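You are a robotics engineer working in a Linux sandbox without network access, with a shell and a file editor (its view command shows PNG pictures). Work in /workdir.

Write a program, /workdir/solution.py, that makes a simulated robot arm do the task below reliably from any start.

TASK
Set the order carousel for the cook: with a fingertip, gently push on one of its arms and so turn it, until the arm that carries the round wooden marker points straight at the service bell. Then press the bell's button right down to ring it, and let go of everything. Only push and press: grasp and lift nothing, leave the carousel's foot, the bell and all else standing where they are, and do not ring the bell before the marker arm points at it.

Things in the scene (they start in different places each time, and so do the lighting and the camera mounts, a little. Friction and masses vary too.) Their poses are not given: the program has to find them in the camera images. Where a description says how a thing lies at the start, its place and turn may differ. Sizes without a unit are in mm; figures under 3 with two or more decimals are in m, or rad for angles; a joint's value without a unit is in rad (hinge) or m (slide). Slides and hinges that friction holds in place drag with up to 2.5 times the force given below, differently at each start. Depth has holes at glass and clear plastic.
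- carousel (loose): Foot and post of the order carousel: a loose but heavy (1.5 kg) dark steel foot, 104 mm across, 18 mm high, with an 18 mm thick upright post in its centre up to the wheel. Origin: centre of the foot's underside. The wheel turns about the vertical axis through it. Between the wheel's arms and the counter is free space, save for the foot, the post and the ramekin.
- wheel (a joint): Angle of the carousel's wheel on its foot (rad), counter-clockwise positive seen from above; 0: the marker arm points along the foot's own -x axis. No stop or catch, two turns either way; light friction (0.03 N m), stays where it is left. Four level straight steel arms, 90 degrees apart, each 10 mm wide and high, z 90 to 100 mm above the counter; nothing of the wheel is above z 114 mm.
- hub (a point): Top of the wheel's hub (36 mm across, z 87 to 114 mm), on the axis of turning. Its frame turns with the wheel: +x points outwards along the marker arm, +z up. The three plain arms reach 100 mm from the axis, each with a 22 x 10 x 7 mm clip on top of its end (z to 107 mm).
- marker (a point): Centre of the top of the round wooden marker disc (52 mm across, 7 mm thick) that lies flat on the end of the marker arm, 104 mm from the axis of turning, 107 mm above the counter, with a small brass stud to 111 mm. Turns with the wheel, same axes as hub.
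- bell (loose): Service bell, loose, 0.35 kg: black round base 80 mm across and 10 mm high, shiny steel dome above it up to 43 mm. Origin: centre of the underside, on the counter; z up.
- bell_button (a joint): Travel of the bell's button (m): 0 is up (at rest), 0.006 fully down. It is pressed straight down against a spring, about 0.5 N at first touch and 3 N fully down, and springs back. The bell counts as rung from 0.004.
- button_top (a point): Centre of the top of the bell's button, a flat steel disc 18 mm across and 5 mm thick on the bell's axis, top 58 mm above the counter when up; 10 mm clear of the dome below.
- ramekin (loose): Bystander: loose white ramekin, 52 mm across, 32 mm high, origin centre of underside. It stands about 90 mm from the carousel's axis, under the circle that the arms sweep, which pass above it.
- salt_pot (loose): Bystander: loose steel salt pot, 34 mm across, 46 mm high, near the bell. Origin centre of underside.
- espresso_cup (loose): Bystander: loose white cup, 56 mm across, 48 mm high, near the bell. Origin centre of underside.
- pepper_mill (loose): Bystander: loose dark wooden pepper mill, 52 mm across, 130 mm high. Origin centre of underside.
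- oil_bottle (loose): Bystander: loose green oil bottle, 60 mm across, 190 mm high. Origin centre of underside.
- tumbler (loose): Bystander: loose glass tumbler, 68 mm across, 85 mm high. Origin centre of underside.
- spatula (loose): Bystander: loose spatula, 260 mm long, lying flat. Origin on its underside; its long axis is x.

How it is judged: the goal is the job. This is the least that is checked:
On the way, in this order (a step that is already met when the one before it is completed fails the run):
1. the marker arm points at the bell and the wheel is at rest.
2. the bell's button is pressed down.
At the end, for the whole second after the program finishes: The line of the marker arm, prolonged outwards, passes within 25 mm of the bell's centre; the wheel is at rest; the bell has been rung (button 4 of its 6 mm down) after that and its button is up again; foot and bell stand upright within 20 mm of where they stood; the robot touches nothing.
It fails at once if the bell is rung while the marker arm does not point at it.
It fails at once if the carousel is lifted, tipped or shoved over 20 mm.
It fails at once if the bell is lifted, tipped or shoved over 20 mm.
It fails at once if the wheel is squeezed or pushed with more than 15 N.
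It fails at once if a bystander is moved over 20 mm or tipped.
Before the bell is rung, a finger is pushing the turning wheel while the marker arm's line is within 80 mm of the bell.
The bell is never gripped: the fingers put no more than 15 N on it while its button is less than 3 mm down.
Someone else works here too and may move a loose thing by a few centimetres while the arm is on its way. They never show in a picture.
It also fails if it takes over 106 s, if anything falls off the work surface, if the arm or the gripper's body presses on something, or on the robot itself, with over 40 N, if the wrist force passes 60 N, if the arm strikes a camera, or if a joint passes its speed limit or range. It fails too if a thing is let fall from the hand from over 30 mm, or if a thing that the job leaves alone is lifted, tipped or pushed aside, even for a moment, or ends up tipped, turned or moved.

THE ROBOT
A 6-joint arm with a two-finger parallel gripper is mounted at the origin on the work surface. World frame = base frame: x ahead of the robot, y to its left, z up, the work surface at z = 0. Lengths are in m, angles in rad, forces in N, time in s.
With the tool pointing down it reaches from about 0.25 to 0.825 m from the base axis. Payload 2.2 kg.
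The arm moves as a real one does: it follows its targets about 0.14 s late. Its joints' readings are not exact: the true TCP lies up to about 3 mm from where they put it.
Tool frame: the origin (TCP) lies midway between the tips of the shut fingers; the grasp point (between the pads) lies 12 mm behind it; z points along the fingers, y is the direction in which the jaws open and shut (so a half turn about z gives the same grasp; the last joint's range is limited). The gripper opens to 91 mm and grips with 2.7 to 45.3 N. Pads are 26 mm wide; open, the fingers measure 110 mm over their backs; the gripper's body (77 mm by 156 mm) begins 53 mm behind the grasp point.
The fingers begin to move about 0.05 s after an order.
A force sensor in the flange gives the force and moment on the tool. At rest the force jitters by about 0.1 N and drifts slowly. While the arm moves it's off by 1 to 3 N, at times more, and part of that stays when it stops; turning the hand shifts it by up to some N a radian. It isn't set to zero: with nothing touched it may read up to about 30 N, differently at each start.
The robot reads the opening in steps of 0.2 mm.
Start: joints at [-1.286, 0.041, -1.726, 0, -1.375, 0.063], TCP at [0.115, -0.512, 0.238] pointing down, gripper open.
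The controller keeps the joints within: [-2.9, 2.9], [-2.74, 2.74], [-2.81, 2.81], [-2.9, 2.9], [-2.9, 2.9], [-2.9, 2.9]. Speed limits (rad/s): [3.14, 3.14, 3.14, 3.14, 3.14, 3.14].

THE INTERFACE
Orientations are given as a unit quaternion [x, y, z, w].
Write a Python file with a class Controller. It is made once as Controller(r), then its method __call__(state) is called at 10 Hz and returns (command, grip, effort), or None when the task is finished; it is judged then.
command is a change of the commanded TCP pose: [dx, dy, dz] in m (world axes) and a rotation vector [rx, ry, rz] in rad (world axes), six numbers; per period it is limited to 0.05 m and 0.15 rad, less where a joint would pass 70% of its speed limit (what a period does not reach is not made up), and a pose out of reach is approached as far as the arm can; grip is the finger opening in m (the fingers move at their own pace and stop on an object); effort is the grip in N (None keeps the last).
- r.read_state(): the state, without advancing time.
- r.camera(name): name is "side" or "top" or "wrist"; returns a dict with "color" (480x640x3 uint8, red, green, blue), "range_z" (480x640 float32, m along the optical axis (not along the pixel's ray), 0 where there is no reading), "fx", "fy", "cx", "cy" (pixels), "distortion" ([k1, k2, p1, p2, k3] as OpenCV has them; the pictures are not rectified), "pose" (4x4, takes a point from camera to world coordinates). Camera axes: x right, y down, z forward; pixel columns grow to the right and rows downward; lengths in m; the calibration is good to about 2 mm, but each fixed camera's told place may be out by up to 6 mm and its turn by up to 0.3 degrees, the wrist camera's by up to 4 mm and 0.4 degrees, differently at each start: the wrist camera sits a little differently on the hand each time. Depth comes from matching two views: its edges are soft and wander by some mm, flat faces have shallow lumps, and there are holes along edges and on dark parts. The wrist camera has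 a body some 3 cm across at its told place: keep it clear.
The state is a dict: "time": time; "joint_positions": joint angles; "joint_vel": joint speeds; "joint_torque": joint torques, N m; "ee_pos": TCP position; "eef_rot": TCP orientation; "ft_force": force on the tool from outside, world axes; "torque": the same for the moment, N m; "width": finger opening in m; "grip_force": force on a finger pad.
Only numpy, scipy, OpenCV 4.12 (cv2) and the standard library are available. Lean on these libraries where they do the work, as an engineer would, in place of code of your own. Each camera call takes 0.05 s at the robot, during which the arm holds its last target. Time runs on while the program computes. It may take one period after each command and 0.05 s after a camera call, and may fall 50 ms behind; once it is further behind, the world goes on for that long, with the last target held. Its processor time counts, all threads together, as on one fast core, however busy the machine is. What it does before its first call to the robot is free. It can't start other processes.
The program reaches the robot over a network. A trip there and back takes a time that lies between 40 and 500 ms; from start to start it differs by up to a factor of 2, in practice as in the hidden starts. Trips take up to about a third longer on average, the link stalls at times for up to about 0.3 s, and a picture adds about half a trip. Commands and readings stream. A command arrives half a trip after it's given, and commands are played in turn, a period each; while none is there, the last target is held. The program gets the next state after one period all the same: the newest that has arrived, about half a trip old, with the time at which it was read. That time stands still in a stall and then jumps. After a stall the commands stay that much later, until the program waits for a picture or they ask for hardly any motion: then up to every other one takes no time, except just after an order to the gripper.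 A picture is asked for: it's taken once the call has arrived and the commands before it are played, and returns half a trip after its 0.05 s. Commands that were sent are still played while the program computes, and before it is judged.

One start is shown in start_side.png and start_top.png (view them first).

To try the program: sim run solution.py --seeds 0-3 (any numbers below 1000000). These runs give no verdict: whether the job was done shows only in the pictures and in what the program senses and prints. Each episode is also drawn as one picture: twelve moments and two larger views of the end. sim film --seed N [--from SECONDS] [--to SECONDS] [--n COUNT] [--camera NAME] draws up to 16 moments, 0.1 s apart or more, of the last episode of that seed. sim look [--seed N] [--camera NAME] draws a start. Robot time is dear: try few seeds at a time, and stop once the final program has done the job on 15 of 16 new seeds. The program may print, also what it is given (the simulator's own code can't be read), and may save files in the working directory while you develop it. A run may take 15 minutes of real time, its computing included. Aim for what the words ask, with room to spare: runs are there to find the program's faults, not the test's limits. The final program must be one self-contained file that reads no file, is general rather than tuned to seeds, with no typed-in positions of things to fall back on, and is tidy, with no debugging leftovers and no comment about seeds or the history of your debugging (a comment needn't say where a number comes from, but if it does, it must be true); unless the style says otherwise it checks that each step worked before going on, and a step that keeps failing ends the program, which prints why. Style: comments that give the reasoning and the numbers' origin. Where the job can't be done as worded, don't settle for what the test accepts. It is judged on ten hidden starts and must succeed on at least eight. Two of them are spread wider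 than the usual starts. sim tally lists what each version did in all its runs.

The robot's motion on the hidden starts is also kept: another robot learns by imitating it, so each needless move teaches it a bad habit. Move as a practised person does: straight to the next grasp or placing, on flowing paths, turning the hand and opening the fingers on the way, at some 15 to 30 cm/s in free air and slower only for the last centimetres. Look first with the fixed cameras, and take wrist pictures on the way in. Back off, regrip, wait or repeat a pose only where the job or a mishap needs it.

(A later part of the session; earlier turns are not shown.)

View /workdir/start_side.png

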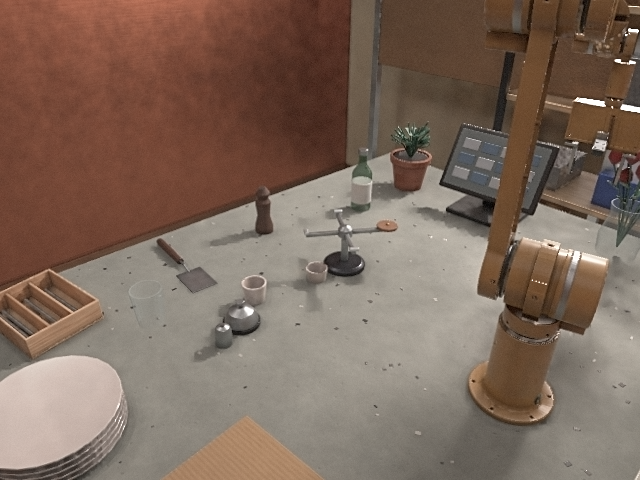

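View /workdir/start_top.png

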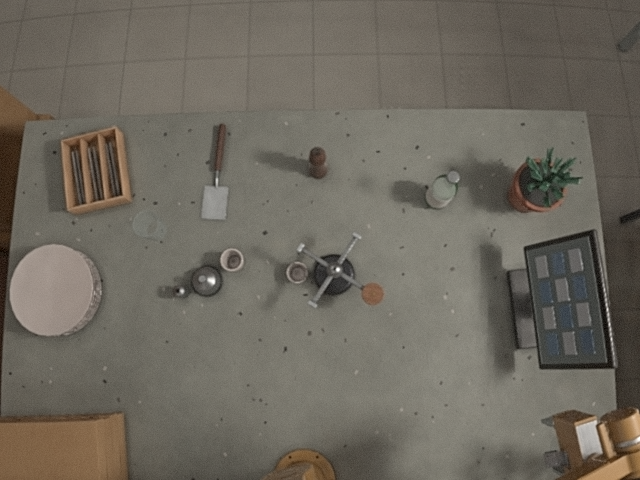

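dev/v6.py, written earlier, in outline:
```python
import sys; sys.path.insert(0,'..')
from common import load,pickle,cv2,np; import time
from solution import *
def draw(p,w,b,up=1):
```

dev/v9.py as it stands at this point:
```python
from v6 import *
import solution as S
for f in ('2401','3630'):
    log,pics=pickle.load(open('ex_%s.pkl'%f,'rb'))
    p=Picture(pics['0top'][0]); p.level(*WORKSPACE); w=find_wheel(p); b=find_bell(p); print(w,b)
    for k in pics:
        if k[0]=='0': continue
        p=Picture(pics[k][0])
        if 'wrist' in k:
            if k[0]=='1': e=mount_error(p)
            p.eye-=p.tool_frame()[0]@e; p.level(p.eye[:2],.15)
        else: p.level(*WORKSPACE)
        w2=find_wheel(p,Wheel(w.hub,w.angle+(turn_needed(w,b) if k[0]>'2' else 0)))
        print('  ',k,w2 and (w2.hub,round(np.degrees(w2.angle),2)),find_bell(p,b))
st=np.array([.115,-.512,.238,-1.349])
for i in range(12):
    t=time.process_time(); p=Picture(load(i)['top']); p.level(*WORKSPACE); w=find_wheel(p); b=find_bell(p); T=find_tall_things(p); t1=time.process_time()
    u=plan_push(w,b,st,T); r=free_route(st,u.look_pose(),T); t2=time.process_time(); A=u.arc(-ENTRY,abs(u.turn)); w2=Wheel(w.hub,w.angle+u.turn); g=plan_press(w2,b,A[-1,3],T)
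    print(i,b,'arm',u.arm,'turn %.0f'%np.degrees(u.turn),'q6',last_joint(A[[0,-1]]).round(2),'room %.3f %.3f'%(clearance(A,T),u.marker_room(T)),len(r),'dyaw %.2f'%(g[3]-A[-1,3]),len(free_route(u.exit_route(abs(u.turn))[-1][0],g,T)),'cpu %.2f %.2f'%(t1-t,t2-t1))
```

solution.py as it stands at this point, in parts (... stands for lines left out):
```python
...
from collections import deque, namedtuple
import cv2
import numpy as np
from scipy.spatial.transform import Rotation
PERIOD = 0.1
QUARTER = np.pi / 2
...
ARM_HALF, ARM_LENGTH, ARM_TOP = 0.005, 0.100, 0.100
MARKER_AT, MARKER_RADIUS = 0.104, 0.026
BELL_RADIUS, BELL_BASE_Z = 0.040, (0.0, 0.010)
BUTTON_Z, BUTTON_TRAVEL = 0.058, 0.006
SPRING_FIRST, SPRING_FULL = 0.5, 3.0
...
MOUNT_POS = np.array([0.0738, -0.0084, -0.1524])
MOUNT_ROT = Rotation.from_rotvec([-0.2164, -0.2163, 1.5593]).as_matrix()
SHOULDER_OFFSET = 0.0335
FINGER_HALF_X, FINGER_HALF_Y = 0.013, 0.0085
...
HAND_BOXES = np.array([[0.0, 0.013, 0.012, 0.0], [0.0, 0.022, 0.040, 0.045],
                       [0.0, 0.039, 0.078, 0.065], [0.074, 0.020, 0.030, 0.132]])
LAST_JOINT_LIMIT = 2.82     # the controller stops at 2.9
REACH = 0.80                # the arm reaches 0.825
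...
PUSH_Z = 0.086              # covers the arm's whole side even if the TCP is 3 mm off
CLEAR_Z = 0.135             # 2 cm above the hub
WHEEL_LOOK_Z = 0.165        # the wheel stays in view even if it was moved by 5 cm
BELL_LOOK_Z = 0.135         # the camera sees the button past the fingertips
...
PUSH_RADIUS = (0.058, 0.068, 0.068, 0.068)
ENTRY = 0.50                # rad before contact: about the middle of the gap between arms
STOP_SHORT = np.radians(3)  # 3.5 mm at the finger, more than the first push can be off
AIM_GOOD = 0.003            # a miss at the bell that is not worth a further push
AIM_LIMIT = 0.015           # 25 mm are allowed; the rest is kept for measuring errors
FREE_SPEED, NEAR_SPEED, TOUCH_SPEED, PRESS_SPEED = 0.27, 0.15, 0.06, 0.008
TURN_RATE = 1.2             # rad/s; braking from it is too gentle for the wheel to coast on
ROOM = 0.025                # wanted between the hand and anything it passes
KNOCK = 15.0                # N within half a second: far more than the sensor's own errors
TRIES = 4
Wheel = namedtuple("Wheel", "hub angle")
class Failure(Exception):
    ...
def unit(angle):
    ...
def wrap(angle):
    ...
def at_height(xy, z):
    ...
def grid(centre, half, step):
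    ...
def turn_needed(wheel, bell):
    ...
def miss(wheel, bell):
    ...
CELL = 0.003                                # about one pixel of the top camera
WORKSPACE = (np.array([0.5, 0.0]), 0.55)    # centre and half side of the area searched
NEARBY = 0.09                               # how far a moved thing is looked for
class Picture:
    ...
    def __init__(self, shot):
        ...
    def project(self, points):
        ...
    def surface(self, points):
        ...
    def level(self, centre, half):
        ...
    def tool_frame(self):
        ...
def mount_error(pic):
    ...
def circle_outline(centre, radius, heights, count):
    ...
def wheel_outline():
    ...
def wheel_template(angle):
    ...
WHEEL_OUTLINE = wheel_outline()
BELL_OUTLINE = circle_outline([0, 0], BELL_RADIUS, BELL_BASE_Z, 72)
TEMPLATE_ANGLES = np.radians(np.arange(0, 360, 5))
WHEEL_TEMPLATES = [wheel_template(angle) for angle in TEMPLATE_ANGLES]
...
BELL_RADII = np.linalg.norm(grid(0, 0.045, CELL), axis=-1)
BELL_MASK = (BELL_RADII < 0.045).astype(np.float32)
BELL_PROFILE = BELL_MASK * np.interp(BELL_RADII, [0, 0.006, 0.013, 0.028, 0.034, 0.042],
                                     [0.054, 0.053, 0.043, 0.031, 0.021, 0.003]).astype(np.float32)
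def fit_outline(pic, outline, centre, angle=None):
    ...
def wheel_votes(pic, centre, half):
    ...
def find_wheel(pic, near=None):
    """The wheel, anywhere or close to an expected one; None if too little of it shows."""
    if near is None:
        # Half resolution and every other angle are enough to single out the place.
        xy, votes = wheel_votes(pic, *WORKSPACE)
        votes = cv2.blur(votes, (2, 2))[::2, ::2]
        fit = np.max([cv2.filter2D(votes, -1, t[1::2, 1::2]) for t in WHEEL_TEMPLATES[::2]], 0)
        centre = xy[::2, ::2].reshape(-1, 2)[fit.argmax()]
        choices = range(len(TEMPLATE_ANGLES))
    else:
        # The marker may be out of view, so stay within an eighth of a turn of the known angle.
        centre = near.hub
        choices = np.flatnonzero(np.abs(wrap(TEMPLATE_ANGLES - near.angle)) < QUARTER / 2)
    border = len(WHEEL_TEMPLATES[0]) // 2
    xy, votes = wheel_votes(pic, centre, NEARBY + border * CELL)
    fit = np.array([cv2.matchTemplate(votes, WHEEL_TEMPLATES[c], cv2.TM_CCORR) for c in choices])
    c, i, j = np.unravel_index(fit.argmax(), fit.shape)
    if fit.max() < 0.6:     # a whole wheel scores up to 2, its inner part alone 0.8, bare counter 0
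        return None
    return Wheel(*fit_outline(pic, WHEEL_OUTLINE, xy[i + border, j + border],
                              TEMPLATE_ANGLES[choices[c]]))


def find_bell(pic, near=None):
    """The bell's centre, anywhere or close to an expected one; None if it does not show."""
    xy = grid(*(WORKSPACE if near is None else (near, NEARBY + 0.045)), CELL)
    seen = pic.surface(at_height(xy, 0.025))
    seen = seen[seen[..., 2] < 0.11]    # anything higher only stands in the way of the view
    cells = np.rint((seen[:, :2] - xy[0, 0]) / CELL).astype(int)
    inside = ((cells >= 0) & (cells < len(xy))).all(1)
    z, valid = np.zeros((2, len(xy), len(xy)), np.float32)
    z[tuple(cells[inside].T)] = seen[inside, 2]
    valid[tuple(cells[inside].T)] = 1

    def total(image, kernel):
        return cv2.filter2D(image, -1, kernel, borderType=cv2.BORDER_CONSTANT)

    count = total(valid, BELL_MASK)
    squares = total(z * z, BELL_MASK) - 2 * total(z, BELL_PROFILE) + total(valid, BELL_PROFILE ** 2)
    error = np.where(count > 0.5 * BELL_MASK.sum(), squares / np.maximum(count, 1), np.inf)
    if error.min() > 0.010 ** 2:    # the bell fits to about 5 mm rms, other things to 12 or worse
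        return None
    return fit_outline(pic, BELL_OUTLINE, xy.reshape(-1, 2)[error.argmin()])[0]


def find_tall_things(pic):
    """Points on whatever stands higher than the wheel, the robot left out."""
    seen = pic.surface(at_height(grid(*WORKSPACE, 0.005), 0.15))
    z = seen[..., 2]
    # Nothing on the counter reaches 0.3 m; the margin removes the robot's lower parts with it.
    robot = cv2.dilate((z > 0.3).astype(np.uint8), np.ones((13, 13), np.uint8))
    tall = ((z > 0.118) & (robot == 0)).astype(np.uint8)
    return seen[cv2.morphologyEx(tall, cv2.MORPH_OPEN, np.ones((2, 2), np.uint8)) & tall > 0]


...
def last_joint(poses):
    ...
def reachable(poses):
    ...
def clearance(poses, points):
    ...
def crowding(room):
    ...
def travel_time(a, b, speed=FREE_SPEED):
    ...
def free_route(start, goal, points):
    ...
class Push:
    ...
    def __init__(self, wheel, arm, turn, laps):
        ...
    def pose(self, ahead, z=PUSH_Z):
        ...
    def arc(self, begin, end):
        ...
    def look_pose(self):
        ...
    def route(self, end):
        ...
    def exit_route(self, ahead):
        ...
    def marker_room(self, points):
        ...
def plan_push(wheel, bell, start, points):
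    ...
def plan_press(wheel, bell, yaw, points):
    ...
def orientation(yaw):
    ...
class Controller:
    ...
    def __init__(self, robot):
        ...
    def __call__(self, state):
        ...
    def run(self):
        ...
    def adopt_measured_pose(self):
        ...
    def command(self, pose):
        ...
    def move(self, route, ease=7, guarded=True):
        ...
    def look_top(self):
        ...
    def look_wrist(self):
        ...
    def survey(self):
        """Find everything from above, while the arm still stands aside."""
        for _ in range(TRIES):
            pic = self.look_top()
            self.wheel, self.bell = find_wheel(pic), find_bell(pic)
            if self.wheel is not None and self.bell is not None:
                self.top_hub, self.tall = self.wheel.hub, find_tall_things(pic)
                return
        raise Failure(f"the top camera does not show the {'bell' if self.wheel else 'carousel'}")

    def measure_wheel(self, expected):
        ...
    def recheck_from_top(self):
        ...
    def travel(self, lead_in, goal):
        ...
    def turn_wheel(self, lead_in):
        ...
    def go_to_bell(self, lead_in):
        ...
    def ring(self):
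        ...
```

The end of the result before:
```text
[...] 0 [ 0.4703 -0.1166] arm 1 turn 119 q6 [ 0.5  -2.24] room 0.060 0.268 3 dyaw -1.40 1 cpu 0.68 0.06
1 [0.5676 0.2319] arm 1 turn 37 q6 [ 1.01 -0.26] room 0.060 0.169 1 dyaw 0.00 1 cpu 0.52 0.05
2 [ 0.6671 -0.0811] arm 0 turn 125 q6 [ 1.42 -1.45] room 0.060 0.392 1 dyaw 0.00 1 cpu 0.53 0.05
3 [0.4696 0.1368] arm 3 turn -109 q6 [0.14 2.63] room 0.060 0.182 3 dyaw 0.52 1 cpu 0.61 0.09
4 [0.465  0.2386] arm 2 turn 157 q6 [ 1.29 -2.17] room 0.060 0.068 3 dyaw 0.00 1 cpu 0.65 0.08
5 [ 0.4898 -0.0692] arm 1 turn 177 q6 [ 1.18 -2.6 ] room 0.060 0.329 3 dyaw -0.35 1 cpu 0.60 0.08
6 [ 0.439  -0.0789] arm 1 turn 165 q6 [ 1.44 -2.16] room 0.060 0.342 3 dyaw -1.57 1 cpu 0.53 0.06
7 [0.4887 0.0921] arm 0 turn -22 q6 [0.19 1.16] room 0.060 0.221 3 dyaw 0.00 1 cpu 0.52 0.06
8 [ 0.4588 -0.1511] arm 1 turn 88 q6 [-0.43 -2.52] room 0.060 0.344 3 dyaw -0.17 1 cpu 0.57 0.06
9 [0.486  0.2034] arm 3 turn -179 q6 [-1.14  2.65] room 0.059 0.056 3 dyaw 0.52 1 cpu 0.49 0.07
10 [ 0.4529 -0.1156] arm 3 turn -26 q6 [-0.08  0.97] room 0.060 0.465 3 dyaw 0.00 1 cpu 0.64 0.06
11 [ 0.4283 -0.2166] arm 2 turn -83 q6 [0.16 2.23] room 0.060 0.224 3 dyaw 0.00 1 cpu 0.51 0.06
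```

```bash
cd /workdir/dev; cat > v10.py <<'E'
from v6 import *
import cProfile,pstats
st=np.array([.115,-.512,.238,-1.349])
ims=[]
for i in range(12):
    p=Picture(load(i)['top']); p.level(*WORKSPACE); w=find_wheel(p); b=find_bell(p); T=find_tall_things(p)
    u=plan_push(w,b,st,T); g=u.look_pose(); L=np.linspace(st,g,40); d=np.array([clearance(L,t[None]) for t in T]); print(i,d.min().round(3),T[d.argmin()],(d<.025).sum())
def f():
    p=Picture(load(1)['top']); p.level(*WORKSPACE); w=find_wheel(p); b=find_bell(p); T=find_tall_things(p)
cv2.setNumThreads(1)
cProfile.run('f()','/tmp/p'); pstats.Stats('/tmp/p').sort_stats('tottime').print_stats(8)
E
python3 v10.py
```

```text
0 0.0 [ 0.1756 -0.4843  0.2898] 6
1 0.06 [0.034  0.4831 0.1646] 0
2 0.06 [0.0178 0.5402 0.1594] 0
3 0.006 [ 0.1669 -0.496   0.2646] 5
4 0.0 [ 0.1628 -0.4898  0.2747] 9
5 0.0 [ 0.165  -0.484   0.2952] 7
6 0.0 [ 0.0957 -0.4844  0.2934] 4
7 0.01 [ 0.1658 -0.5046  0.2477] 2
8 0.008 [ 0.1691 -0.4917  0.2716] 3
9 0.0 [ 0.1728 -0.4883  0.2823] 4
10 0.0 [ 0.1723 -0.4876  0.2869] 3
11 0.001 [ 0.1673 -0.4909  0.2785] 9
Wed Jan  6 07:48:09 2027    /tmp/p

         2245 function calls in 0.460 seconds

   Ordered by: internal time
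   List reduced from 168 to 8 due to restriction <8>

   ncalls  tottime  percall  cumtime  percall filename:lineno(function)
       40    0.155    0.004    0.155    0.004 {filter2D}
       72    0.127    0.002    0.127    0.002 {matchTemplate}
       17    0.033    0.002    0.038    0.002 /workdir/dev/../solution.py:116(project)
       11    0.030    0.003    0.064    0.006 /workdir/dev/../solution.py:133(surface)
        1    0.022    0.022    0.096    0.096 /workdir/dev/../solution.py:271(find_bell)
       23    0.019    0.001    0.019    0.001 {remap}
        2    0.015    0.007    0.071    0.036 /workdir/dev/../solution.py:207(fit_outline)
       31    0.012    0.000    0.012    0.000 {method 'reduce' of 'numpy.ufunc' objects}
```

```bash
cd /workdir; python3 - <<'E'
s=open('solution.py').read()
def rep(a,b,n=1):
    global s
    assert s.count(a)==n,a
    s=s.replace(a,b)
rep('def find_tall_things(pic):','def find_tall_things(pic, hand):')
rep('''    # Nothing on the counter reaches 0.3 m; the margin removes the robot's lower parts with it.
    robot = cv2.dilate((z > 0.3).astype(np.uint8), np.ones((13, 13), np.uint8))
''','''    # Only the robot reaches 0.3 m. The margin removes the stray readings along its edges.
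    robot = (z > 0.3) | ((np.linalg.norm(seen[..., :2] - hand[:2], axis=-1) < 0.11) & (z > hand[2] - 0.01))
    robot = cv2.dilate(robot.astype(np.uint8), np.ones((9, 9), np.uint8))
''')
rep('find_tall_things(pic)','find_tall_things(pic, self.pose)',3)
rep('''    xy = grid(*(WORKSPACE if near is None else (near, NEARBY + 0.045)), CELL)
    seen = pic.surface(at_height(xy, 0.025))
''','''    area = WORKSPACE if near is None else (near, NEARBY + 0.045)
    xy = grid(*area, CELL)
    # A slanting close-up stretches the dome's near side, so it takes more rays to cover it.
    seen = pic.surface(at_height(xy if near is None else grid(*area, CELL / 2), 0.025))
''')
rep('''        centre = xy[::2, ::2].reshape(-1, 2)[fit.argmax()]
        choices = range(len(TEMPLATE_ANGLES))
''','''        k, i, j = np.unravel_index(fit.argmax(), fit.shape)
        centre = xy[2 * i, 2 * j]
        # Which of the four arms carries the marker is decided at full resolution.
        choices = np.flatnonzero(np.abs(wrap(4 * (TEMPLATE_ANGLES - TEMPLATE_ANGLES[2 * k]))) < 0.8)
''')
rep('fit = np.max([cv2.filter2D(votes, -1, t[1::2, 1::2]) for t in WHEEL_TEMPLATES[::2]], 0)','fit = np.array([cv2.filter2D(votes, -1, t[1::2, 1::2]) for t in WHEEL_TEMPLATES[::2]])')
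open('solution.py','w').write(s)
E
cd dev; sed -i 's/T=find_tall_things(p)/T=find_tall_things(p,st)/' v9.py; python3 v9.py | grep -v side
cat > mk.sh <<'E'
# development build: solution.py plus logging and an independent final look
cat /workdir/solution.py /workdir/dev/probe.py > /workdir/dev/logged.py
E
cat > probe.py <<'E'

import pickle as _pk, os as _os
np.set_printoptions(precision=4,suppress=True,linewidth=170)
_fw,_fb,_pp,_me=find_wheel,find_bell,plan_push,mount_error
def _n(pic): return 'wrist' if pic.shot['fx']<470 else 'fixed'
def find_wheel(pic,near=None):
    w=_fw(pic,near); print('  t%.1f'%_C.state['time'],_n(pic),'wheel',w and (w.hub,round(float(np.degrees(w.angle)%360),2)),'dz %.4f'%(pic.eye[2]-pic.shot['pose'][2,3])); return w
def find_bell(pic,near=None):
    b=_fb(pic,near); print('  t%.1f'%_C.state['time'],_n(pic),'bell',b); return b
def plan_push(*a):
    u=_pp(*a); print('  plan arm',u.arm,'turn %.1f'%np.degrees(u.turn),'room %.3f'%clearance(u.arc(-ENTRY,abs(u.turn)),a[3]),'aim %.2f'%(np.degrees(u.wheel.angle+u.turn)%360)); return u
def mount_error(p):
    e=_me(p); print('  mount',e); return e
_Base=Controller
class _R:
    def __init__(s,r): s.r=r; s.pics=[]
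    def read_state(s): return s.r.read_state()
    def camera(s,n):
        c=s.r.camera(n); s.pics.append((n,_C.state['time'],_C.pose.copy(),c)); return c
class Controller(_Base):
    def __init__(s,r):
        global _C; _C=s; s.log=[]; _Base.__init__(s,_R(r))
    def __call__(s,st):
        c=_Base.__call__(s,st); s.log.append((s.pose.copy(),st))
        if c is None:
            print('  end t%.1f'%st['time'],'id',_os.getpid())
            _pk.dump((s.log,s.robot.pics),open('/workdir/dev/runs/r_%d.pkl'%_os.getpid(),'wb'))
        return c
E
mkdir -p runs; sh mk.sh; cd ..; sim run dev/logged.py --seeds 0-3
```

```text
Wheel(hub=array([ 0.5772, -0.1957]), angle=np.float64(3.791324354387525)) [0.4696 0.1368]
   1wrist (array([ 0.5754, -0.1931]), np.float64(218.4)) None
   1top None [0.4702 0.1367]
   2wrist (array([ 0.5766, -0.1925]), np.float64(218.1)) None
   3wrist (array([ 0.5778, -0.1954]), np.float64(105.3)) None
   3top (array([ 0.5771, -0.1953]), np.float64(102.15)) [0.4701 0.137 ]
   4wrist (array([ 0.5775, -0.1958]), np.float64(101.49)) None
   5wrist None None
   5top (array([ 0.5787, -0.1964]), np.float64(100.96)) None
   6wrist None None
Wheel(hub=array([0.5888, 0.1049]), angle=np.float64(2.7068603405912106)) [ 0.4588 -0.1511]
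   1wrist (array([0.5866, 0.1045]), np.float64(155.46)) None
   1top (array([0.5888, 0.1047]), np.float64(155.0)) [ 0.4589 -0.1513]
   2wrist (array([0.5858, 0.1048]), np.float64(155.76)) None
   3wrist (array([0.5862, 0.1051]), np.float64(243.69)) None
   3top (array([0.5894, 0.106 ]), np.float64(243.17)) [ 0.4588 -0.1512]
   4wrist (array([0.5865, 0.1047]), np.float64(244.77)) None
   5wrist None [ 0.4557 -0.1499]
   5top (array([0.589 , 0.1046]), np.float64(244.15)) None
   6wrist None [ 0.4565 -0.1494]
0 [ 0.4703 -0.1166] arm 1 turn 119 q6 [ 0.5  -2.24] room 0.060 0.268 1 dyaw -1.40 1 cpu 0.63 0.05
1 [0.5676 0.2319] arm 1 turn 37 q6 [ 1.01 -0.26] room 0.060 0.169 1 dyaw 0.00 1 cpu 0.50 0.06
2 [ 0.6671 -0.0811] arm 0 turn 125 q6 [ 1.42 -1.45] room 0.060 0.392 1 dyaw 0.00 1 cpu 0.57 0.06
3 [0.4696 0.1368] arm 3 turn -109 q6 [0.14 2.63] room 0.060 0.182 1 dyaw 0.52 1 cpu 0.52 0.06
4 [0.465  0.2386] arm 2 turn 157 q6 [ 1.29 -2.17] room 0.060 0.068 1 dyaw 0.00 1 cpu 0.49 0.06
5 [ 0.4898 -0.0692] arm 1 turn 177 q6 [ 1.18 -2.6 ] room 0.060 0.329 1 dyaw -0.35 1 cpu 0.51 0.06
6 [ 0.439  -0.0789] arm 1 turn 165 q6 [ 1.44 -2.16] room 0.060 0.342 1 dyaw -1.57 1 cpu 0.53 0.06
7 [0.4887 0.0921] arm 0 turn -22 q6 [0.19 1.16] room 0.060 0.221 1 dyaw 0.00 1 cpu 0.56 0.06
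8 [ 0.4588 -0.1511] arm 1 turn 88 q6 [-0.43 -2.52] room 0.060 0.344 1 dyaw -0.17 1 cpu 0.47 0.05
9 [0.486  0.2034] arm 3 turn -179 q6 [-1.14  2.65] room 0.059 0.056 1 dyaw 0.52 1 cpu 0.53 0.06
10 [ 0.4529 -0.1156] arm 3 turn -26 q6 [-0.08  0.97] room 0.060 0.465 1 dyaw 0.00 1 cpu 0.53 0.06
11 [ 0.4283 -0.2166] arm 2 turn -83 q6 [0.16 2.23] room 0.060 0.224 1 dyaw 0.00 1 cpu 0.54 0.05
seed 0: ran (19.18 s, 0.09 s of it while the program computed)
  peaks (forces smoothed over 0.04 s; joint_speed as a share of its limit): {'wrist_N': 6.92, 'joint_speed': 0.41}
  printed:
      t0.0 fixed wheel (array([0.6437, 0.0137]), 98.01) dz -0.0015
      t0.0 fixed bell [ 0.4703 -0.1166]
      plan arm 1 turn 118.9 room 0.060 aim 216.91
      mount [-0.0017  0.0021  0.    ]
      t4.0 wrist wheel (array([0.6363, 0.0121]), 98.62) dz -0.0038
      t4.0 fixed bell [ 0.4703 -0.1163]
      plan arm 1 turn 118.2 room 0.060 aim 216.86
      t8.4 wrist wheel (array([0.636 , 0.0118]), 212.48) dz -0.0040
      t11.8 wrist bell [ 0.463  -0.1216]
      t11.8 fixed wheel (array([0.6428, 0.0149]), 219.06) dz -0.0015
    Rung; the marker's line passes 4 mm from the bell's centre.
      end t17.5 id 5434
seed 1: ran (21.72 s, 0.08 s of it while the program computed)
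  peaks (forces smoothed over 0.04 s; joint_speed as a share of its limit): {'wrist_N': 6.83, 'joint_speed': 0.35}
  printed:
      t0.0 fixed wheel (array([ 0.5454, -0.2048]), 49.86) dz 0.0026
      t0.0 fixed bell [0.5676 0.2319]
      plan arm 1 turn 37.2 room 0.060 aim 87.10
      mount [-0.0015 -0.0021  0.    ]
      t3.5 wrist wheel (array([ 0.5481, -0.216 ]), 50.53) dz -0.0035
      t3.5 fixed bell [0.5674 0.2319]
      plan arm 1 turn 36.6 room 0.060 aim 87.12
      t7.5 wrist wheel (array([ 0.5477, -0.2154]), 87.06) dz -0.0031
      t11.2 wrist bell [0.57   0.2178]
      t11.2 fixed wheel (array([ 0.5454, -0.205 ]), 87.29) dz 0.0027
    Rung; the marker's line passes 1 mm from the bell's centre.
      end t19.8 id 5431
seed 2: ran (32.92 s, 0.07 s of it while the program computed)
  peaks (forces smoothed over 0.04 s; joint_speed as a share of its limit): {'wrist_N': 6.18, 'joint_speed': 0.41}
  printed:
      t0.0 fixed wheel (array([0.6215, 0.2036]), 153.69) dz -0.0029
      t0.0 fixed bell [ 0.6671 -0.0811]
      plan arm 0 turn 125.4 room 0.060 aim 279.10
      mount [-0.003   0.0016  0.    ]
      t4.7 wrist wheel (array([0.6144, 0.1994]), 154.17) dz -0.0020
      t4.7 fixed bell [ 0.6674 -0.0815]
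      plan arm 0 turn 125.0 room 0.060 aim 279.14
      t9.7 wrist wheel (array([0.6144, 0.2001]), 274.84) dz -0.0014
      t13.1 wrist bell [ 0.6585 -0.0865]
      t13.1 fixed wheel (array([0.6224, 0.2046]), 282.06) dz -0.0029
      plan arm 3 turn -3.5 room 0.060 aim 278.56
      t16.4 wrist wheel (array([0.6136, 0.2003]), 282.64) dz -0.0012
      t16.4 fixed bell [ 0.6668 -0.0812]
      plan arm 3 turn -3.8 room 0.060 aim 278.84
      t19.8 wrist wheel (array([0.6142, 0.2015]), 280.85) dz -0.0014
      t23.3 wrist bell [ 0.6582 -0.086 ]
      t23.3 fixed wheel (array([0.6225, 0.2047]), 278.12) dz -0.0032
    Rung; the marker's line passes 0 mm from the bell's centre.
      end t30.9 id 5435
seed 3: ran (20.97 s, 0.08 s of it while the program computed)
  peaks (forces smoothed over 0.04 s; joint_speed as a share of its limit): {'wrist_N': 7.45, 'joint_speed': 0.4}
  printed:
      t0.0 fixed wheel (array([ 0.5772, -0.1957]), 217.23) dz -0.0099
      t0.0 fixed bell [0.4696 0.1368]
      plan arm 3 turn -109.3 room 0.060 aim 107.93
      mount [0.001 0.001 0.   ]
      t3.3 wrist wheel (array([ 0.576, -0.193]), 218.01) dz -0.0051
      t3.3 fixed bell [0.4694 0.1366]
      plan arm 3 turn -110.0 room 0.060 aim 107.97
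      t7.9 wrist wheel (array([ 0.5774, -0.1956]), 113.99) dz -0.0056
      t11.7 wrist bell [0.4709 0.1388]
      t11.7 fixed wheel (array([ 0.5778, -0.1964]), 105.23) dz -0.0100
    Rung; the marker's line passes 15 mm from the bell's centre.
      end t19.2 id 5432
seed 0 drawn, picture: /workdir/pics/film_18_0.png
seed 1 drawn, picture: /workdir/pics/film_18_1.png
seed 2 drawn, picture: /workdir/pics/film_18_2.png
seed 3 drawn, picture: /workdir/pics/film_18_3.png
4 run
```

```bash
cd /workdir/dev; cat > v11.py <<'E'
from v6 import *
for f,hub,ang,t2 in ((5434,(.636,.0118),212.48,1),(5432,(.5774,-.1956),113.99,1),(5435,(.6144,.2001),274.84,1),(5431,(.5477,-.2154),87.06,1)):
    log,pics=pickle.load(open('runs/r_%d.pkl'%f,'rb')); hub=np.array(hub)
    n,t,pose,c=pics[3]; rot,tcp=Picture(c).tool_frame()
    def show(p,yaw):
        d=p[:2]-hub; return '%.2f r%.1f z%.1f yaw %.2f'%(np.degrees(wrap(np.arctan2(d[1],d[0])-np.radians(ang))*4)/4 if 0 else (np.degrees(np.arctan2(d[1],d[0]))-ang+45)%90-45,1000*np.hypot(*d),1000*p[2],(np.degrees(yaw)-ang+45)%90-45)
    print(f,'pic',show(tcp,np.arctan2(rot[1,0],rot[0,0])),'cmd',show(pose,pose[3]))
    i=[k for k,l in enumerate(log) if l[1]['time']==t][-1]
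    for p,s in log[i-2:i+19]:
        h=Rotation.from_quat(s['eef_rot']).apply([1,0,0]); print('  %.2f'%s['time'],'cmd',show(p,p[3]),'| meas',show(s['ee_pos'],np.arctan2(h[1],h[0])),s['ft_force'].round(1))
E
python3 v11.py
```

View /workdir/pics/film_18_0.png

```text
5434 pic -12.80 r70.5 z82.9 yaw 1.00 cmd -9.53 r69.1 z86.0 yaw 1.38
  8.23 cmd -9.53 r69.1 z86.0 yaw 1.38 | meas -32.11 r67.8 z81.4 yaw -17.53 [ -2.4 -15.1  -6.4]
  8.33 cmd -9.53 r69.1 z86.0 yaw 1.38 | meas -26.09 r68.5 z81.3 yaw -11.52 [ -1.  -15.2  -6.4]
  8.42 cmd -9.03 r69.1 z86.0 yaw 1.88 | meas -21.85 r69.4 z81.2 yaw -7.24 [ -1.  -14.   -6.9]
  9.09 cmd -7.53 r69.1 z86.0 yaw 3.38 | meas -10.37 r70.3 z86.0 yaw 1.40 [  0.5 -15.5  -8.6]
  9.18 cmd -6.03 r69.1 z86.0 yaw 4.88 | meas -10.08 r70.1 z86.3 yaw 1.41 [  1.1 -15.9  -8.5]
  9.27 cmd -5.53 r69.2 z86.0 yaw 5.38 | meas -9.83 r70.0 z86.5 yaw 1.39 [  1.3 -15.7  -8.3]
  9.38 cmd -5.53 r69.2 z86.0 yaw 5.38 | meas -9.66 r69.9 z86.6 yaw 1.44 [  1.3 -15.6  -8.7]
  9.45 cmd -5.64 r69.2 z86.2 yaw 5.26 | meas -9.44 r69.7 z86.9 yaw 1.63 [  1.1 -15.6  -8.5]
  9.59 cmd -6.13 r69.1 z86.9 yaw 4.77 | meas -8.10 r69.6 z87.1 yaw 3.01 [  1.8 -15.6  -8. ]
  9.69 cmd -7.16 r69.1 z89.1 yaw 3.74 | meas -6.62 r69.6 z87.1 yaw 4.28 [  1.9 -15.7  -8.1]
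  9.78 cmd -8.63 r69.0 z93.8 yaw 2.28 | meas -5.76 r69.6 z87.0 yaw 5.01 [  1.8 -15.6  -7.8]
  9.88 cmd -10.22 r69.0 z101.6 yaw 0.70 | meas -5.51 r69.6 z87.0 yaw 5.28 [  2.  -15.3  -7.3]
  9.99 cmd -11.94 r69.1 z112.1 yaw -0.81 | meas -5.51 r69.6 z87.0 yaw 5.32 [  2.2 -15.5  -7.2]
  10.09 cmd -14.69 r69.1 z123.3 yaw -2.48 | meas -5.52 r69.5 z87.0 yaw 5.21 [  2.7 -16.2  -7. ]
  10.18 cmd -19.90 r69.4 z132.9 yaw -4.94 | meas -5.79 r69.2 z87.0 yaw 4.60 [  3.  -14.4  -7.4]
  10.22 cmd -28.42 r71.3 z139.2 yaw -8.73 | meas -5.96 r68.9 z87.3 yaw 4.19 [  2.2 -14.2  -8.1]
  10.33 cmd -39.30 r76.3 z142.0 yaw -13.87 | meas -6.35 r68.5 z92.3 yaw 2.85 [  3.  -14.2  -8.4]
  10.47 cmd 39.80 r85.3 z142.3 yaw -19.96 | meas -7.70 r67.8 z103.8 yaw 0.93 [  3.2 -13.2  -8.1]
  10.57 cmd 30.68 r97.8 z141.6 yaw -26.47 | meas -10.21 r67.8 z115.2 yaw -0.80 [  2.  -14.4  -7.4]
  10.68 cmd 23.68 r112.4 z140.7 yaw -33.07 | meas -13.56 r68.5 z126.2 yaw -2.77 [  2.1 -14.6  -6.9]
  10.78 cmd 18.34 r128.2 z139.7 yaw -39.66 | meas -19.20 r69.1 z135.4 yaw -5.52 [  0.7 -14.8  -6.9]
5432 pic 13.73 r69.9 z82.8 yaw -2.44 cmd 10.64 r69.6 z86.0 yaw -3.02
  7.68 cmd 10.64 r69.6 z86.0 yaw -3.02 | meas -45.00 r71.6 z81.1 yaw 28.78 [ 0.7 -1.5  0.2]
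  7.78 cmd 10.64 r69.6 z86.0 yaw -3.02 | meas 38.95 r71.5 z81.1 yaw 22.33 [ 1.  -1.9  0.4]
  7.92 cmd 10.20 r69.6 z86.0 yaw -3.47 | meas 30.56 r71.1 z81.2 yaw 13.72 [ 2.  -1.   0.8]
  8.72 cmd 8.87 r69.5 z86.0 yaw -4.81 | meas 10.74 r69.4 z85.9 yaw -2.97 [ 1.8 -1.2 -0.9]
  8.79 cmd 7.08 r69.4 z86.0 yaw -6.60 | meas 10.53 r69.3 z86.1 yaw -2.99 [ 2.1 -1.1 -0.8]
  8.98 cmd 5.75 r69.4 z86.0 yaw -7.94 | meas 10.34 r69.3 z86.4 yaw -3.01 [ 2.1 -1.2 -1. ]
  9.04 cmd 5.30 r69.4 z86.0 yaw -8.38 | meas 10.33 r69.3 z86.4 yaw -3.01 [ 1.9 -1.  -0.9]
  9.16 cmd 5.30 r69.4 z86.0 yaw -8.38 | meas 10.31 r69.3 z86.4 yaw -3.01 [ 2.  -1.1 -1. ]
  9.26 cmd 5.41 r69.4 z86.2 yaw -8.27 | meas 10.20 r69.3 z86.6 yaw -3.14 [ 1.6 -1.2 -0.7]
  9.36 cmd 5.91 r69.4 z87.0 yaw -7.77 | meas 9.57 r69.3 z87.3 yaw -3.75 [ 1.2 -1.4 -0.7]
  9.45 cmd 6.95 r69.4 z89.2 yaw -6.73 | meas 8.37 r69.4 z87.7 yaw -4.87 [ 1.2 -2.  -0.3]
  9.57 cmd 8.42 r69.4 z94.1 yaw -5.26 | meas 6.33 r69.3 z87.6 yaw -6.73 [ 1.8 -2.   0.9]
  9.68 cmd 10.00 r69.5 z102.2 yaw -3.67 | meas 5.17 r69.3 z87.4 yaw -7.77 [ 1.8 -1.9  0.8]
  9.78 cmd 11.93 r69.7 z112.8 yaw -2.26 | meas 4.79 r69.3 z87.2 yaw -8.21 [ 1.9 -1.7  1. ]
  9.88 cmd 15.53 r70.3 z124.1 yaw -1.14 | meas 4.78 r69.3 z87.1 yaw -8.29 [ 2.  -1.8  0.4]
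  9.95 cmd 22.52 r72.4 z133.6 yaw -0.12 | meas 4.81 r69.2 z87.1 yaw -8.29 [ 2.3 -2.1  0.4]
  10.04 cmd 33.09 r78.1 z139.7 yaw 1.04 | meas 4.97 r69.0 z87.1 yaw -7.97 [ 2.1 -1.7  0.1]
  10.14 cmd 44.90 r89.6 z142.4 yaw 2.41 | meas 5.42 r68.4 z87.3 yaw -7.14 [ 1.7 -2.2 -0.4]
  10.27 cmd -34.89 r106.9 z142.7 yaw 3.92 | meas 6.19 r67.6 z93.1 yaw -5.58 [ 2.8 -3.6 -0.5]
  10.31 cmd -27.31 r128.0 z142.1 yaw 5.48 | meas 6.84 r67.6 z96.3 yaw -4.96 [ 1.4 -3.1 -0.5]
  10.41 cmd -21.89 r150.9 z141.3 yaw 7.06 | meas 9.35 r67.6 z105.5 yaw -3.44 [ 1.9 -2.3 -1.3]
5435 pic -14.94 r60.7 z82.8 yaw 1.31 cmd -11.71 r60.3 z86.0 yaw 1.30
  9.52 cmd -11.71 r60.3 z86.0 yaw 1.30 | meas 42.62 r62.0 z81.5 yaw -30.73 [-4.9  0.4 -6.7]
  9.62 cmd -11.71 r60.3 z86.0 yaw 1.30 | meas -41.12 r61.5 z81.4 yaw -24.17 [-5.1  0.9 -6.4]
  9.69 cmd -11.18 r60.3 z86.0 yaw 1.84 | meas -36.37 r61.2 z81.4 yaw -19.23 [-4.2  0.2 -6.7]
  10.61 cmd -9.59 r60.2 z86.0 yaw 3.45 | meas -12.04 r60.7 z86.2 yaw 1.35 [-5.3  0.4 -7.5]
  10.71 cmd -8.00 r60.3 z86.0 yaw 5.06 | meas -11.82 r60.8 z86.4 yaw 1.33 [-4.7  0.9 -7.4]
  10.82 cmd -7.47 r60.3 z86.0 yaw 5.60 | meas -11.70 r60.8 z86.6 yaw 1.31 [-5.   0.6 -7.5]
  10.91 cmd -7.47 r60.3 z86.0 yaw 5.60 | meas -11.67 r60.8 z86.6 yaw 1.31 [-5.   0.3 -7.6]
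  11.01 cmd -7.59 r60.3 z86.2 yaw 5.47 | meas -11.64 r60.8 z86.7 yaw 1.31 [-5.   0.3 -7.3]
  11.11 cmd -8.10 r60.3 z87.0 yaw 4.96 | meas -11.61 r60.8 z86.7 yaw 1.34 [-5.2  0.4 -7.3]
  11.23 cmd -9.15 r60.2 z89.6 yaw 3.89 | meas -11.05 r60.8 z87.1 yaw 1.94 [-5.6  0.2 -7.3]
  11.32 cmd -10.63 r60.2 z94.8 yaw 2.40 | meas -9.91 r60.8 z87.0 yaw 3.05 [-5.8 -0.4 -6.8]
  11.43 cmd -12.22 r60.2 z103.2 yaw 0.79 | meas -8.35 r60.7 z87.0 yaw 4.40 [-5.4  0.5 -6.3]
  11.54 cmd -13.27 r61.0 z114.2 yaw -0.57 | meas -7.36 r60.7 z87.0 yaw 5.29 [-5.3 -0.2 -6.4]
  11.62 cmd -12.84 r64.4 z125.4 yaw -1.47 | meas -7.24 r60.7 z87.0 yaw 5.48 [-5.3  0.3 -6.7]
  11.72 cmd -10.59 r72.8 z134.5 yaw -1.98 | meas -7.26 r60.7 z87.0 yaw 5.50 [-4.9  0.2 -6.6]
  11.75 cmd -7.34 r87.4 z139.9 yaw -2.25 | meas -7.29 r60.7 z87.0 yaw 5.50 [-4.7  0.3 -6.6]
  11.85 cmd -4.19 r107.9 z141.9 yaw -2.38 | meas -7.64 r60.8 z87.0 yaw 4.92 [-4.   0.3 -6.2]
  12.03 cmd -1.70 r132.3 z141.7 yaw -2.42 | meas -9.00 r61.3 z92.7 yaw 2.78 [-3.7  0.4 -7.4]
  12.10 cmd 0.11 r158.1 z140.7 yaw -2.42 | meas -9.96 r61.7 z98.7 yaw 1.62 [-4.2  1.1 -7.3]
  12.19 cmd 1.42 r184.3 z139.5 yaw -2.42 | meas -11.93 r62.6 z107.1 yaw 0.29 [-3.3  0.2 -6.2]
  12.29 cmd 2.40 r210.5 z138.4 yaw -2.42 | meas -14.15 r63.7 z116.8 yaw -0.71 [-3.9  0.6 -6.8]
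5431 pic -13.58 r68.4 z84.4 yaw -3.11 cmd -13.76 r68.7 z86.0 yaw -2.94
  7.25 cmd -13.76 r68.7 z86.0 yaw -2.94 | meas 42.24 r67.6 z83.7 yaw -36.17 [ 2.8  0.6 -2.2]
  7.39 cmd -13.76 r68.7 z86.0 yaw -2.94 | meas -40.36 r67.6 z83.7 yaw -28.77 [ 2.6  1.2 -2. ]
  7.49 cmd -13.88 r68.7 z86.2 yaw -3.05 | meas -35.28 r67.5 z83.7 yaw -24.21 [ 3.1  1.9 -1.2]
  8.49 cmd -14.38 r68.7 z87.0 yaw -3.55 | meas -13.22 r68.3 z86.7 yaw -2.91 [ 2.9  3.4 -2.2]
  8.59 cmd -15.42 r68.7 z89.3 yaw -4.59 | meas -13.25 r68.2 z86.9 yaw -2.92 [ 2.7  3.3 -2. ]
  8.70 cmd -16.91 r68.6 z94.1 yaw -6.06 | meas -13.27 r68.2 z86.9 yaw -2.93 [ 2.5  3.2 -1.9]
  8.82 cmd -18.52 r68.6 z102.2 yaw -7.66 | meas -13.30 r68.2 z87.0 yaw -2.94 [ 2.5  3.1 -1.8]
  8.93 cmd -20.48 r68.8 z112.9 yaw -9.02 | meas -13.31 r68.2 z87.0 yaw -2.94 [ 2.4  3.1 -1.8]
  9.03 cmd -24.11 r69.6 z124.2 yaw -9.94 | meas -13.33 r68.2 z87.0 yaw -2.95 [ 2.7  3.  -1.9]
  9.11 cmd -31.02 r72.4 z133.8 yaw -10.47 | meas -13.33 r68.2 z87.0 yaw -2.95 [ 2.6  2.9 -1.9]
  9.21 cmd -41.18 r79.3 z139.9 yaw -10.76 | meas -13.34 r68.1 z87.1 yaw -3.07 [ 2.5  3.  -1.5]
  9.31 cmd 37.81 r92.1 z142.7 yaw -10.91 | meas -13.38 r68.0 z87.7 yaw -3.71 [ 3.1  3.8 -2.6]
  9.41 cmd 28.47 r110.4 z143.1 yaw -10.95 | meas -13.57 r69.4 z89.3 yaw -4.83 [ 2.8  3.  -2.8]
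  9.53 cmd 21.58 r132.2 z142.6 yaw -10.96 | meas -15.29 r71.9 z93.2 yaw -6.43 [ 2.6  2.6 -2.4]
  9.59 cmd 16.65 r155.6 z142.0 yaw -10.96 | meas -16.43 r72.7 z96.5 yaw -7.16 [ 2.8  2.9 -1.9]
  9.69 cmd 13.02 r179.9 z141.4 yaw -10.96 | meas -18.14 r71.7 z103.9 yaw -8.21 [ 3.8  2.5 -2.1]
  9.80 cmd 10.27 r204.7 z140.7 yaw -10.96 | meas -21.25 r70.5 z116.1 yaw -9.33 [ 2.6  1.1 -1. ]
  9.90 cmd 8.11 r229.8 z140.1 yaw -10.96 | meas -26.54 r70.8 z127.5 yaw -10.10 [ 2.5  1.5 -2.1]
  10.01 cmd 6.38 r255.3 z139.5 yaw -10.96 | meas -35.84 r74.9 z136.8 yaw -10.62 [ 3.3  1.4 -1.4]
  10.10 cmd 4.97 r280.9 z138.8 yaw -10.96 | meas 44.41 r82.9 z141.5 yaw -10.87 [ 3.7  1.2 -1.8]
  10.20 cmd 3.79 r306.6 z138.2 yaw -10.96 | meas 33.72 r96.8 z144.7 yaw -10.99 [ 3.2  1.7 -1. ]
```

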